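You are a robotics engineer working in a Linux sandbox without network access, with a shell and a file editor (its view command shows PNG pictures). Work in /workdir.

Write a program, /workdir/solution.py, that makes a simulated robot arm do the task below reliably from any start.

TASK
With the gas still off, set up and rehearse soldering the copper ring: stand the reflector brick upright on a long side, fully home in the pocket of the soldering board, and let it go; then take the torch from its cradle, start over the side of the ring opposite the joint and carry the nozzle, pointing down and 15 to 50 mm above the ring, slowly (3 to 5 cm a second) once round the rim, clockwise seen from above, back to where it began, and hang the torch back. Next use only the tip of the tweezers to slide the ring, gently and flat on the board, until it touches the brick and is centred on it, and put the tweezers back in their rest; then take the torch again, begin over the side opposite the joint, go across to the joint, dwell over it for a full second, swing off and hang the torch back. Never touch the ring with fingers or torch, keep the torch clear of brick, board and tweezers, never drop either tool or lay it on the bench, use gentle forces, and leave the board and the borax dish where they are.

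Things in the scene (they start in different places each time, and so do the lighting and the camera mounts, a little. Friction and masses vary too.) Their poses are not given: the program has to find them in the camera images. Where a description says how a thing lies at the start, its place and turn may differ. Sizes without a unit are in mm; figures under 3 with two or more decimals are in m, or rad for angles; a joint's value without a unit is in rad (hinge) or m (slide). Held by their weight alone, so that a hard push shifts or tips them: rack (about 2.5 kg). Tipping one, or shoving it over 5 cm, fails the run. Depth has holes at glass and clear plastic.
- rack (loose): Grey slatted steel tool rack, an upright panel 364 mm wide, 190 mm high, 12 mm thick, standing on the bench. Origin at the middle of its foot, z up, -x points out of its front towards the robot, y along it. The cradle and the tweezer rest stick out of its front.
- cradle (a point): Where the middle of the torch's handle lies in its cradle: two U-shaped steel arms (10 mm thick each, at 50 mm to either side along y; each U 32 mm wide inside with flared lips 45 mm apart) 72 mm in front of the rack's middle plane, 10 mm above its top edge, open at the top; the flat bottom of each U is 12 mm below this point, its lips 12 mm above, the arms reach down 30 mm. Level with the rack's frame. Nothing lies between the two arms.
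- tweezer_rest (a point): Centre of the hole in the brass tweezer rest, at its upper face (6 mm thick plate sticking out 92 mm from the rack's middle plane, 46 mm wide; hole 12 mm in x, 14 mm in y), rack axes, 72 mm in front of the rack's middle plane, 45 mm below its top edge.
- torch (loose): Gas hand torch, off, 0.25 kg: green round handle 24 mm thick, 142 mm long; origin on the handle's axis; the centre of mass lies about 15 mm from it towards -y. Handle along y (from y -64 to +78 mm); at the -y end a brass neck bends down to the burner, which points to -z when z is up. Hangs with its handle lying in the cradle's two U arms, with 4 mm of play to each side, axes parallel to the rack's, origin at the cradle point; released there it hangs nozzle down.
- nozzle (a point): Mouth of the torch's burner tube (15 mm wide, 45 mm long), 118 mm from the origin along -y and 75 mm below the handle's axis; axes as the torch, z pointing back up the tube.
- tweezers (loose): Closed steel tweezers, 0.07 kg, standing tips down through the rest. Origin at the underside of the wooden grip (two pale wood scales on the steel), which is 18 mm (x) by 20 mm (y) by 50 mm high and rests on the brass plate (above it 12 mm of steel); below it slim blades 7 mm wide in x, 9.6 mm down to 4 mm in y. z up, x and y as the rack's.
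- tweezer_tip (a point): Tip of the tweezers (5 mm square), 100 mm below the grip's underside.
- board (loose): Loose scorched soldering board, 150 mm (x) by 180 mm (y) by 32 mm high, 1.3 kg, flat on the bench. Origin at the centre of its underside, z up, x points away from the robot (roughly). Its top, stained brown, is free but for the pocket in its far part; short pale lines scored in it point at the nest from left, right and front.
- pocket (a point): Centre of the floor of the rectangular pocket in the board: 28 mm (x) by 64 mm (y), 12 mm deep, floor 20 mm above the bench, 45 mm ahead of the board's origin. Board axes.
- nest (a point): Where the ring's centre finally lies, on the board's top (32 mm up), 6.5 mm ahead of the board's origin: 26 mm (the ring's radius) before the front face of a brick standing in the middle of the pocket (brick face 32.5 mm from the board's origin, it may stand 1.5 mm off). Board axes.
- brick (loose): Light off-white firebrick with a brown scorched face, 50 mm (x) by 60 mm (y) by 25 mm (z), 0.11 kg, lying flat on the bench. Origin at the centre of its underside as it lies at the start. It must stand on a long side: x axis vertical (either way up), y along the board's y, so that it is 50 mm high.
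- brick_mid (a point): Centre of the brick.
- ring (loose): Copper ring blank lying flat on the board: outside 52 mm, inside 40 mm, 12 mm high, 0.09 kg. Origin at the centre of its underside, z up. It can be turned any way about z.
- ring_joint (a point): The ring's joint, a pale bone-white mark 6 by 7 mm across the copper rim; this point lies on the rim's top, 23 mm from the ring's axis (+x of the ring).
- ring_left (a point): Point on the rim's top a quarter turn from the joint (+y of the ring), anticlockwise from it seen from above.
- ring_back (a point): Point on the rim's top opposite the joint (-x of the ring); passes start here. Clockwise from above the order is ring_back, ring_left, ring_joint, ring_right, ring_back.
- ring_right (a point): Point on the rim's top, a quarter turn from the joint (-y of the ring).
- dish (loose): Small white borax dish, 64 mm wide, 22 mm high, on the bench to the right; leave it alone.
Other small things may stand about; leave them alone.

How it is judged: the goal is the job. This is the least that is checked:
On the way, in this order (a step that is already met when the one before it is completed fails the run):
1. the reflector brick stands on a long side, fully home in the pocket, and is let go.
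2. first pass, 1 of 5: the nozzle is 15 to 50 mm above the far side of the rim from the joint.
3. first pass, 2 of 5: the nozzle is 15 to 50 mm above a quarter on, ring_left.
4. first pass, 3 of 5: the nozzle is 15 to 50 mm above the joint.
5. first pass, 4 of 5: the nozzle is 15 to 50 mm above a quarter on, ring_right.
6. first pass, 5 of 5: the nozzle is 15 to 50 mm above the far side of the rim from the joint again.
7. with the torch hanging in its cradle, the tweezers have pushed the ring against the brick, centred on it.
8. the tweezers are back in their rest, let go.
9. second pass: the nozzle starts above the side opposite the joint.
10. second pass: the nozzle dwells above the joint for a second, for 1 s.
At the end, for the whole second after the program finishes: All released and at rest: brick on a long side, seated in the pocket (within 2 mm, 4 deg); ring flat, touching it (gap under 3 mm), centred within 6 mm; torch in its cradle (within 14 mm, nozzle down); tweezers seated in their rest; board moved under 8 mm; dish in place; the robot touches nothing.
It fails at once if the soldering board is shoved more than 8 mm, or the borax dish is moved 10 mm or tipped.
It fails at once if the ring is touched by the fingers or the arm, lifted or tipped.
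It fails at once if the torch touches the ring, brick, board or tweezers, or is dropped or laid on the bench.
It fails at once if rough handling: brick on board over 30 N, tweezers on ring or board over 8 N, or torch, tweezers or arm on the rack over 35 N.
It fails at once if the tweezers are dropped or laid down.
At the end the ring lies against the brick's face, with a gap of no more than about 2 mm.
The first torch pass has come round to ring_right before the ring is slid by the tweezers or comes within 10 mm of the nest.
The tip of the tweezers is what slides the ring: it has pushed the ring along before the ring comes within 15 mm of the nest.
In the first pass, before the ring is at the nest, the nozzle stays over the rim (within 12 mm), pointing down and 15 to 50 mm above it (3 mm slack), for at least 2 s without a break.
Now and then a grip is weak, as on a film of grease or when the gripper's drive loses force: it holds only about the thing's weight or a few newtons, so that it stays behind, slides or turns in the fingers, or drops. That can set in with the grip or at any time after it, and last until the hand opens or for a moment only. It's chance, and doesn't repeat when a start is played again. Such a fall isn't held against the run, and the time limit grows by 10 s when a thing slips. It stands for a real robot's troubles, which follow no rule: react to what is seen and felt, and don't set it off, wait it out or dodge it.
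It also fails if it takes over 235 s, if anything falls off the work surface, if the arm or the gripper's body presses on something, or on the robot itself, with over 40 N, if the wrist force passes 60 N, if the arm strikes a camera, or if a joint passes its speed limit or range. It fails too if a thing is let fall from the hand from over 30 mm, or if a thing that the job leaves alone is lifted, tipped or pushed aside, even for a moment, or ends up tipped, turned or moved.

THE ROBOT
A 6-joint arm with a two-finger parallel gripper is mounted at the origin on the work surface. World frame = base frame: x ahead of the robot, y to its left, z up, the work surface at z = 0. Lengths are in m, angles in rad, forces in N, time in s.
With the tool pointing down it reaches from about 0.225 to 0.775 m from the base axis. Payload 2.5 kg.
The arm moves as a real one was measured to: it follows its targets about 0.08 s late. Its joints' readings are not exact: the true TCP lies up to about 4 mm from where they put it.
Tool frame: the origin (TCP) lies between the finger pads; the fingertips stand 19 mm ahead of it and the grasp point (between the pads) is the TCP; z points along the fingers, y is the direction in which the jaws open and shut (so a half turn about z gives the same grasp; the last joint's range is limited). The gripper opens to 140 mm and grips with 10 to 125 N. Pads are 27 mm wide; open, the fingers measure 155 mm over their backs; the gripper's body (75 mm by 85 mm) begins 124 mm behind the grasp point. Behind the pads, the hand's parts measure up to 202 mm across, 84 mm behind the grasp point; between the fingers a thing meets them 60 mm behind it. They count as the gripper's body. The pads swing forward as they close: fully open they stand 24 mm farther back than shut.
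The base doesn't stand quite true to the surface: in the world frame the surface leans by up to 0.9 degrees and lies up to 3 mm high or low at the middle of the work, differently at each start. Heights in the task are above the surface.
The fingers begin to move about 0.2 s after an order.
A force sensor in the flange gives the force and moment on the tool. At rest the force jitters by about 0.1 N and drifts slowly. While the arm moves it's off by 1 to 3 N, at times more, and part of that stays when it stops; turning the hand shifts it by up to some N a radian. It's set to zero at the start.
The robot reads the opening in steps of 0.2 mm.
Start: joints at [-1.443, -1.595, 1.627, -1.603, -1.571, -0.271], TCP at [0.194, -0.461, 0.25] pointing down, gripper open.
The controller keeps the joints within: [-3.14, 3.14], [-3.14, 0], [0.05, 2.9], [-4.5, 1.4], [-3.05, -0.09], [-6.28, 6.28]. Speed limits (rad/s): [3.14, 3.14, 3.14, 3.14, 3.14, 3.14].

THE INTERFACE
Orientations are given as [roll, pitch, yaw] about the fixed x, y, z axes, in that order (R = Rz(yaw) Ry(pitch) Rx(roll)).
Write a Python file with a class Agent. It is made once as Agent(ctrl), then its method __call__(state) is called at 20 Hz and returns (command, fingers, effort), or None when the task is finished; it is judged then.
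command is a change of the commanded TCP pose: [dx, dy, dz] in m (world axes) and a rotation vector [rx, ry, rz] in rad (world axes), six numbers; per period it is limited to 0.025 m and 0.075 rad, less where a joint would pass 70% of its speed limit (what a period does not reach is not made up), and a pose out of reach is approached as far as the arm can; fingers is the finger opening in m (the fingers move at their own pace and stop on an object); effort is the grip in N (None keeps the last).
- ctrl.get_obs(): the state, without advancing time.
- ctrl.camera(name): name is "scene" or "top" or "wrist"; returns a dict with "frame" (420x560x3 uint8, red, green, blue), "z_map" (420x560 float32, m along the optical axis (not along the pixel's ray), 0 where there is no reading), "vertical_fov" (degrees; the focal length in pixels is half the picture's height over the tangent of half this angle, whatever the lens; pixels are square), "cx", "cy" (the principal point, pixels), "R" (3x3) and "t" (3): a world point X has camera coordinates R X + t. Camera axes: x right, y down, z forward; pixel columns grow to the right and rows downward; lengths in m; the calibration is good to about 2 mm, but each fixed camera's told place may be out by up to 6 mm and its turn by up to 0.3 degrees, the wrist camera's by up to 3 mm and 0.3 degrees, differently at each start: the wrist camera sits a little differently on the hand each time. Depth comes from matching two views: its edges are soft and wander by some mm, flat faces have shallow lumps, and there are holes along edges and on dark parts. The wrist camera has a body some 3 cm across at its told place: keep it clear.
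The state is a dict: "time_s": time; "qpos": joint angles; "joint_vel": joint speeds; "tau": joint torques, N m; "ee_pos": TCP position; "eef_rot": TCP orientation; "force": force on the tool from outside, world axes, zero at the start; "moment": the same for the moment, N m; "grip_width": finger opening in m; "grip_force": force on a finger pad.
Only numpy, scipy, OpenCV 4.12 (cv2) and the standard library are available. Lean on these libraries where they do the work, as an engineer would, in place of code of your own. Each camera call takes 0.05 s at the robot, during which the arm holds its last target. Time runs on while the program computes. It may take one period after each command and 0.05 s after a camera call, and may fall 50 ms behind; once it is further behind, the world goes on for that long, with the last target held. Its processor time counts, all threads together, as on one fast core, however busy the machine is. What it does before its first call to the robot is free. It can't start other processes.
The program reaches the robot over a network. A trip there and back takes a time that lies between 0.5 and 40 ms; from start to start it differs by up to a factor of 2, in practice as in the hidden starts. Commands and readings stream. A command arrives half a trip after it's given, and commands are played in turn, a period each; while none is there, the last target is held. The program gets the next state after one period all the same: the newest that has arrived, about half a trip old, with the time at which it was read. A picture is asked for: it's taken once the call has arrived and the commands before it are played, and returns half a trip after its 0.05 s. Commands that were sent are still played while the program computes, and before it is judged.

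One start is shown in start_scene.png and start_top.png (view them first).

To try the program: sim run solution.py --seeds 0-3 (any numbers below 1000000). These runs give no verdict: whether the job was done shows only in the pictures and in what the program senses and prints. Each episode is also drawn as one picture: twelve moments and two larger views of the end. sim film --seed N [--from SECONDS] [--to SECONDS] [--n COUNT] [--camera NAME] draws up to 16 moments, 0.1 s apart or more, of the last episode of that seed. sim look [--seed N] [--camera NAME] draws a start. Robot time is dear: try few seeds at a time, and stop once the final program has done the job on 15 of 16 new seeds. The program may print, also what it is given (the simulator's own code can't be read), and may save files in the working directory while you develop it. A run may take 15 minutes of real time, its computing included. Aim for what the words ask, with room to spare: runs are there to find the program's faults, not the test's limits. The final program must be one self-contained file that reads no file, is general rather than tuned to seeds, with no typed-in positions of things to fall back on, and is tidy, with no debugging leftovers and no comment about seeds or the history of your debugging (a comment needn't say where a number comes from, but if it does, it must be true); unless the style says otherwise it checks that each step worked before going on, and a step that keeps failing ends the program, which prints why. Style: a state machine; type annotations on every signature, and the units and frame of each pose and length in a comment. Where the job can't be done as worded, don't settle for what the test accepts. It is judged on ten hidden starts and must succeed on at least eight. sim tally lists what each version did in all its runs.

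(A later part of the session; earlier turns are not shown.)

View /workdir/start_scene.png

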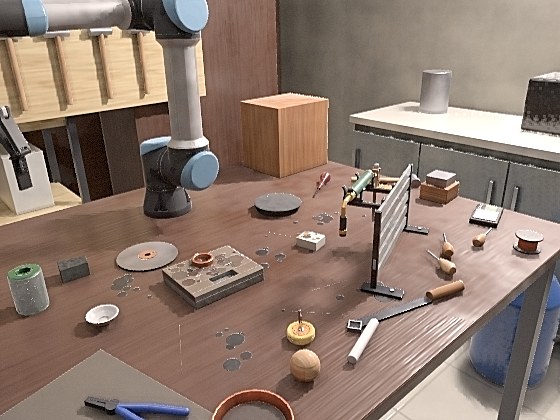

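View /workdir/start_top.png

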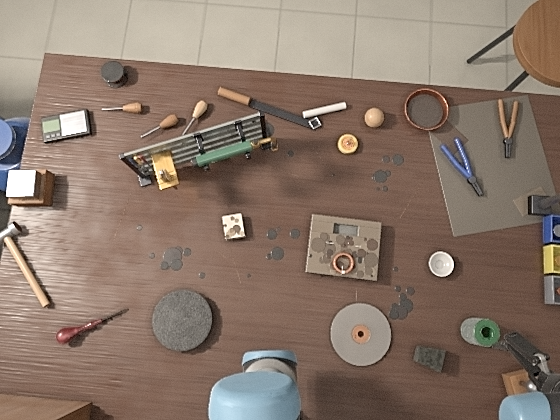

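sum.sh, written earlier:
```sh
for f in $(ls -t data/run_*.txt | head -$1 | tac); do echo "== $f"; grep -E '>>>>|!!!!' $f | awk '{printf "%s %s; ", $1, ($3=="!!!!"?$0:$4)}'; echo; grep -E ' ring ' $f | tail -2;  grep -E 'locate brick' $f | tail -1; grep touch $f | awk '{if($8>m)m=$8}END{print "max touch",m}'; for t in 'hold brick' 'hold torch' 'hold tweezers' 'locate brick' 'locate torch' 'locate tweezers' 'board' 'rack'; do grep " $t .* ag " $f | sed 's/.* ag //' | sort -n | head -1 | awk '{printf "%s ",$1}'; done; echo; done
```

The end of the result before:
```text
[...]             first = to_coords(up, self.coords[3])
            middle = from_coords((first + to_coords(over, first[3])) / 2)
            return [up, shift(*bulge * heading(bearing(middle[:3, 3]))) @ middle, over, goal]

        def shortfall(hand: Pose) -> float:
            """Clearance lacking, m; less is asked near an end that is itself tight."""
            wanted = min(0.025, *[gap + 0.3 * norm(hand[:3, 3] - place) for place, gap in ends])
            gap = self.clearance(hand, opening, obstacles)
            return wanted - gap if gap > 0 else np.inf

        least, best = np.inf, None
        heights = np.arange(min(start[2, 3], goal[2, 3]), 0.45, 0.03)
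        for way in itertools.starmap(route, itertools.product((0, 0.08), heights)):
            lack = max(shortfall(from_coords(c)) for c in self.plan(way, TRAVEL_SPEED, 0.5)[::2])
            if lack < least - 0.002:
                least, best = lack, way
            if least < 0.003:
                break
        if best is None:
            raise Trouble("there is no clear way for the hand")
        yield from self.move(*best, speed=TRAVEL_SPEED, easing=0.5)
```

```bash
cd /workdir && cat mock.py | head -120; cat ed.py; cat sum.sh; cat devtail.py
```

```bash
cd /workdir && time python3 mock.py 0 60 torch | tail -20; sim tally
```

```text
"""kinematic dry run of the planner over synthetic layouts"""
import os;os.environ['OMP_NUM_THREADS']='1';os.environ['OPENBLAS_NUM_THREADS']='1'
import solution as S,io,contextlib,pickle,sys,time
from solution import *
from multiprocessing import Pool
CL=pickle.load(open('clutter.pkl','rb'))
class M(Agent):
    def survey(s):
        yield from s.wait(.1);return State.INSPECT_BOARD
    def inspect_board(s):
        yield from s.travel(s.board@shift(-.04,0,.15)@DOWN);return s.next_job()
    def look(s): return None
    def see_hold(s,v): pass
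    def see_board(s,v): pass
    def see_rack(s,v): pass
    def locate(s,t,v):
        if t.home and t is not s.tweezers: t.pose=s.home_of(t)
        t.home=s.is_home(t)
    def see_work(s,v): pass
    def stroke(s,way,length,speed):
        yield from super().stroke(way,length,speed);s.ring=s.ring+way*length;s.ring[0]=min(s.ring[0],.0065)
    def grip(s,t):
        s.w=s.grasp.width-.0015;s.used.append((t.name,float(round(s.grasp.handicap,3)),round(np.degrees(np.arccos(-s.hand()[2,2])))))
        yield from super().grip(t)
S.find_joint=lambda *a:np.random.uniform(0,6.28)
def layout(k):
    r=np.random.default_rng(k);u=r.uniform
    while 1:
        board=shift(u(.455,.565),u(-.225,-.075))@turn(z=u(-.37,.37));rack=shift(u(.545,.66),u(.25,.35))@turn(z=u(.15,.52))
        brick=shift(u(.39,.48),u(0.0,.175),.0125)@turn(z=np.pi/2+u(-.55,.55))
        if BOARD.distance(apply(inv(board)@brick,BRICK.skin)).min()>.02: return board,rack,brick,np.array([u(-.045,-.02),u(-.018,.018),RIM_TOP])
def run(k,prep=None):
    a=M(None);a.used=[];a.w=0;a.board,a.rack,a.brick.pose,a.ring=layout(k);a.clutter=CL
    a.torch.pose=a.rack@CRADLE;a.tweezers.pose=a.rack@REST
    if prep: prep(a,k)
    H=shift(.194,-.461,.25)@turn(z=-1.172)@DOWN;t=0;out=io.StringIO();gap=(1,0);t0=time.time();ymax=0;vmax=0;Wp=None
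    with contextlib.redirect_stdout(out):
      while t<300:
        st=dict(time_s=t,force=np.zeros(3),ee_pos=H[:3,3],eef_rot=Rotation.from_matrix(H[:3,:3]).as_euler('xyz'),grip_width=a.opening if a.opening>0 else a.w,grip_force=50.)
        if a(st) is None: break
        H=a.hand();t+=.05;ymax=max(ymax,abs(a.coords[3]))
        W=apply(H,(0,0,-.3246));q1=bearing(W)-np.arcsin(min(.1333/norm(W[:2]),1))
        if Wp is not None: vmax=max(vmax,abs(q1-Wp)/.05)
        Wp=q1
        if round(t*20)%2==0 and a.brick.home==False or round(t*20)%6==0:
            P=np.vstack([apply(x.pose,x.shape.skin) for x in (a.torch,a.tweezers) if x.home and not a.brick.home]+[apply(a.board@shift(*a.ring),RING.skin),apply(a.rack,RACK.skin[::4])])
            P=apply(inv(H),P);hs=hand_shape(st['grip_width']);P=P[hs.boxed(P,.03)]
            if len(P): gap=min(gap,(round(hs.distance(P).min(),4),round(t,1)))
            if wrist_shape(H) is None: gap=min(gap,(-1,round(t,1)))
    return k,round(t),gap,a.used,round(ymax,1),round(vmax,1),out.getvalue()
def fall(name):
  def prep(a,k):
    r=np.random.default_rng(k+999);u=r.uniform;t=getattr(a,name)
    if name!='brick': a.brick.pose=a.home_of(a.brick);a.brick.home=True;a.circled=a.ring_placed=a.dwelt=True
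    t.home=False
    while 1:
        lie=t.lies[r.integers(len(t.lies))] if name!='torch' else turn(y=r.choice([-1.52,1.52]))
        f=u(0,1);c=(1-f)*apply(a.board,(-.04,0,0))+f*apply(a.rack,(-.17,.09 if name=='tweezers' else -.06,0))+np.r_[r.normal(0,.04,2),0]
        P=shift(*c)@turn(z=u(0,6.28))@lie;sk=apply(P,t.shape.skin);P=shift(z=.001-sk[:,2].min())@P
        if BOARD.distance(apply(inv(a.board),c[None]))[0]<.001: P=shift(z=.032)@P
        t.pose=P
        if not t.shape.near(apply(inv(P),a.obstacles(t)),.001).any(): break
  return prep
def job(k):
    m=sys.argv[3] if len(sys.argv)>3 else None
    return run(k,m and fall(m))
if __name__=='__main__':
    with Pool(4) as p: R=p.map(job,range(int(sys.argv[1]),int(sys.argv[2])))
    from collections import Counter as C
    print(C(str([(u[0],float(u[1])) for u in r[3]][:3]) for r in R).most_common(8))
    bad=[r for r in R if r[6].count('\n')>1 or r[2][0]<.005]
    print('gave up',sum('Giving' in r[6] for r in R),'of',len(R))
    for r in bad[:14]: print(r[0],r[1],float(r[2][0]),r[2][1],r[3][:2],r[6].split('\n')[0],'GAVEUP' if 'Giving' in r[6] else '')
    print('t',np.percentile([r[1] for r in R],[0,50,100]),'gap',np.percentile([r[2][0] for r in R],[0,10,50]),'yaw',max(r[4] for r in R),'q1v',max(r[5] for r in R))
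class Ed:
    def __init__(s,f): s.f=f;s.s=open(f).read()
    def rep(s,a,b):
        assert s.s.count(a)==1,(s.s.count(a),a)
        s.s=s.s.replace(a,b);s.save()
    def between(s,a,b,new):
        assert s.s.count(a)==1,(s.s.count(a),a)
        i=s.s.index(a);j=s.s.index(b,i);s.s=s.s[:i]+new+s.s[j:];s.save()
    def save(s): open(s.f,'w').write(s.s)
for f in $(ls -t data/run_*.txt | head -$1 | tac); do echo "== $f"; grep -E '>>>>|!!!!' $f | awk '{printf "%s %s; ", $1, ($3=="!!!!"?$0:$4)}'; echo; grep -E ' ring ' $f | tail -2;  grep -E 'locate brick' $f | tail -1; grep touch $f | awk '{if($8>m)m=$8}END{print "max touch",m}'; for t in 'hold brick' 'hold torch' 'hold tweezers' 'locate brick' 'locate torch' 'locate tweezers' 'board' 'rack'; do grep " $t .* ag " $f | sed 's/.* ag //' | sort -n | head -1 | awk '{printf "%s ",$1}'; done; echo; done


# ---- development wrapper
import pickle as _pk, traceback as _tb, time as _tm
def _d(P): return ' '.join('%.1f'%v for v in np.r_[P[:3,3]*1e3,np.degrees(Rotation.from_matrix(P[:3,:3]).as_euler('xyz'))])
_Base=Agent
class _Ctrl:
    def __init__(s,c,a): s.c=c;s.a=a
    def camera(s,n):
        r=s.c.camera(n);a=s.a
        if n=='top' and a.id is None: a.id=int(abs(r['t'][0])*1e6);print('id',a.id)
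        a.shots.append(dict(name=n,shot=r,st=a.state,cur=a.cur,in_hand=a.in_hand,held=a.held and a.held.name,board=a.board,rack=a.rack,hand=a.hand(),poses={t.name:t.pose for t in a.things},mount=a.mount,bench=a.bench,clutter=a.clutter,ring=a.ring,grasp=(a.grasp.hand,a.grasp.width),err=a.mount_error))
        return r
class Agent(_Base):
    def __init__(s,ctrl):
        s.shots=[];s.log=[];s.id=None;s.cur='';s.notes=[]
        super().__init__(_Ctrl(ctrl,s))
        for n in 'survey inspect_board take_brick seat_brick take_torch circle_rim cross_to_joint hang_torch take_tweezers push_ring rest_tweezers search lay_brick'.split():
            if hasattr(s,n): setattr(s,n,s.wrap(n,getattr(s,n)))
    def note(s,*a): s.notes.append('%.1f #%d '%(s.state['time_s'],len(s.shots)-1)+' '.join(map(str,a)))
    def wrap(s,n,f):
        def g():
            s.cur=n;s.t0=s.state['time_s'];s.note('>>>>',n)
            try: return (yield from f())
            except Trouble as e: s.note('!!!!',e);raise
        return g
    def see_hold(s,view,*a,**k):
        try: return super().see_hold(view,*a,**k)
        finally:
            if s.held: s.note('hold',s.held.name,_d(s.in_hand),'ag %.2f'%view.agreement(s.held.shape,s.hand()@s.in_hand),'w %.1f f %.0f'%(s.state['grip_width']*1e3,s.state['grip_force']))
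    def see_board(s,view,*a,**k):
        super().see_board(view,*a,**k);s.note('board',_d(s.board),'ag %.2f'%view.agreement(BOARD,s.board))
    def see_rack(s,view,*a,**k):
        super().see_rack(view,*a,**k);s.note('rack',_d(s.rack),'ag %.2f'%view.agreement(RACK,s.rack))
    def locate(s,t,view,*a,**k):
        try: return super().locate(t,view,*a,**k)
        finally: s.note('locate',t.name,_d(inv(s.home_of(t))@t.pose if t.home else t.pose),t.home,'ag %.2f'%view.agreement(t.shape,t.pose))
    def touch(s,goal,speed,limit):
        n=len(s.log);f0=np.mean(list(s.forces)[-3:],0)
        r=yield from super().touch(goal,speed,limit)
        F=np.array([l[0]['force'] for l in s.log[n:]])-f0
        s.note('touch',r,'left %.1f'%(apart(goal,s.hand())[0]*1e3),'peak %.1f'%norm(F,axis=1).max(),'end',F[-1].round(1));return r
    def __call__(s,st):
        s.log.append((st,s.coords.copy(),s.cur,s.held and s.held.name))
        try: r=super().__call__(st)
        except Exception: _tb.print_exc();print(_tb.format_exc());r=None
        if r is not None: r=_inject(s,r)
        if r is None or st['time_s']>_STOP or len(s.log)%400==0 and False:
            for n in('scene','top'): s.ctrl.camera(n)
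            _pk.dump(s.log,open('/workdir/data/run_%d.pkl'%s.id,'wb'))
            for i,x in enumerate(s.shots): _pk.dump(x,open('/workdir/data/shot_%d_%d.pkl'%(s.id,i),'wb'))
            open('/workdir/data/run_%d.txt'%s.id,'w').write('\n'.join(s.notes)+'\n');return None
        return r
_fr,_fj=find_ring,find_joint
def _inject(s,r): return r
_STOP=232
_A=[]
_oi=Agent.__init__
def _ni(s,c): _A.append(s);_oi(s,c)
Agent.__init__=_ni
def find_ring(v,b):
    r=_fr(v,b);a=_A[-1];a.note('ring',(r*1e3).round(1),'togo',((a.nest()-r)*1e3).round(1)[:2]);return r
def find_joint(v,b,r):
    j=_fj(v,b,r);_A[-1].note('joint',round(np.degrees(j)));return j
```

```text
[("[('torch', 0.0)]", 46), ("[('torch', 0.008)]", 5), ("[('torch', 0.012)]", 4), ("[('torch', 0.005)]", 4), ("[('torch', 0.003)]", 1)]
gave up 6 of 60
2 24 0.0015 8.1 [('torch', 0.0, 0)] Done at 24.4 s. 
7 13 0.0189 7.2 [('torch', 0.0, 0)] 11.7 s, HANG_TORCH: there is no clear way for the hand GAVEUP
9 18 0.0035 15.6 [('torch', 0.008, 23)] Done at 18.3 s. 
15 12 1.0 0 [('torch', 0.005, 0)] 10.3 s, HANG_TORCH: there is no clear way for the hand GAVEUP
25 21 -0.0002 18.9 [('torch', 0.008, 23)] Done at 21.0 s. 
30 11 0.0425 6.3 [('torch', 0.008, 23)] 9.3 s, HANG_TORCH: there is no clear way for the hand GAVEUP
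32 11 0.0312 9.0 [('torch', 0.012, 23)] 9.4 s, HANG_TORCH: there is no clear way for the hand GAVEUP
34 12 0.0296 7.5 [('torch', 0.012, 23)] 10.6 s, HANG_TORCH: there is no clear way for the hand GAVEUP
37 18 -0.0002 15.6 [('torch', 0.008, 23)] Done at 17.9 s. 
41 11 0.0093 4.2 [('torch', 0.0, 0)] 9.3 s, HANG_TORCH: there is no clear way for the hand GAVEUP
59 18 0.0035 15.3 [('torch', 0.008, 23)] Done at 17.9 s. 
t [11. 19. 25.] gap [-0.0002  0.0054  0.0178] yaw 3.4 q1v 0.8
versions 1-1: 6 runs
version 2, explore.py: 3 runs, on seeds 0-2; peak wrist force 2 N, highest fall 0 mm, largest shift of a thing to be left alone 0 mm
version 3, dev.py: 1 runs, on seeds 0; peak wrist force 6 N, highest fall 0 mm, largest shift of a thing to be left alone 0 mm
version 4, dev.py: 1 runs, on seeds 1; peak wrist force 5 N, highest fall 0 mm, largest shift of a thing to be left alone 0 mm
version 5, dev.py: 4 runs, on seeds 2-5; peak wrist force 6 N, highest fall 0 mm, largest shift of a thing to be left alone 0 mm
version 6, dev.py: 1 runs, on seeds 6; peak wrist force 3 N, highest fall 24 mm, largest shift of a thing to be left alone 0 mm
version 7, dev.py: 1 runs, on seeds 6; peak wrist force 10 N, highest fall 37 mm, largest shift of a thing to be left alone 0 mm
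version 8, dev.py: 1 runs, on seeds 6; peak wrist force 13 N, highest fall 42 mm, largest shift of a thing to be left alone 0 mm
version 9, dev.py: 1 runs, on seeds 6; peak wrist force 6 N, highest fall 132 mm, largest shift of a thing to be left alone 0 mm
version 10, dev.py: 1 runs, on seeds 6; peak wrist force 5 N, highest fall 132 mm, largest shift of a thing to be left alone 0 mm
version 11, dev.py: 2 runs, on seeds 7-8; peak wrist force 5 N, highest fall 204 mm, largest shift of a thing to be left alone 0 mm
version 12, dev.py: 2 runs, on seeds 7-8; peak wrist force 5 N, highest fall 105 mm, largest shift of a thing to be left alone 0 mm
version 13, dev.py: 3 runs, on seeds 8-10; peak wrist force 5 N, highest fall 106 mm, largest shift of a thing to be left alone 0 mm
The program as it stands hasn't run.

real	0m34.048s
user	1m49.559s
sys	0m0.994s
```

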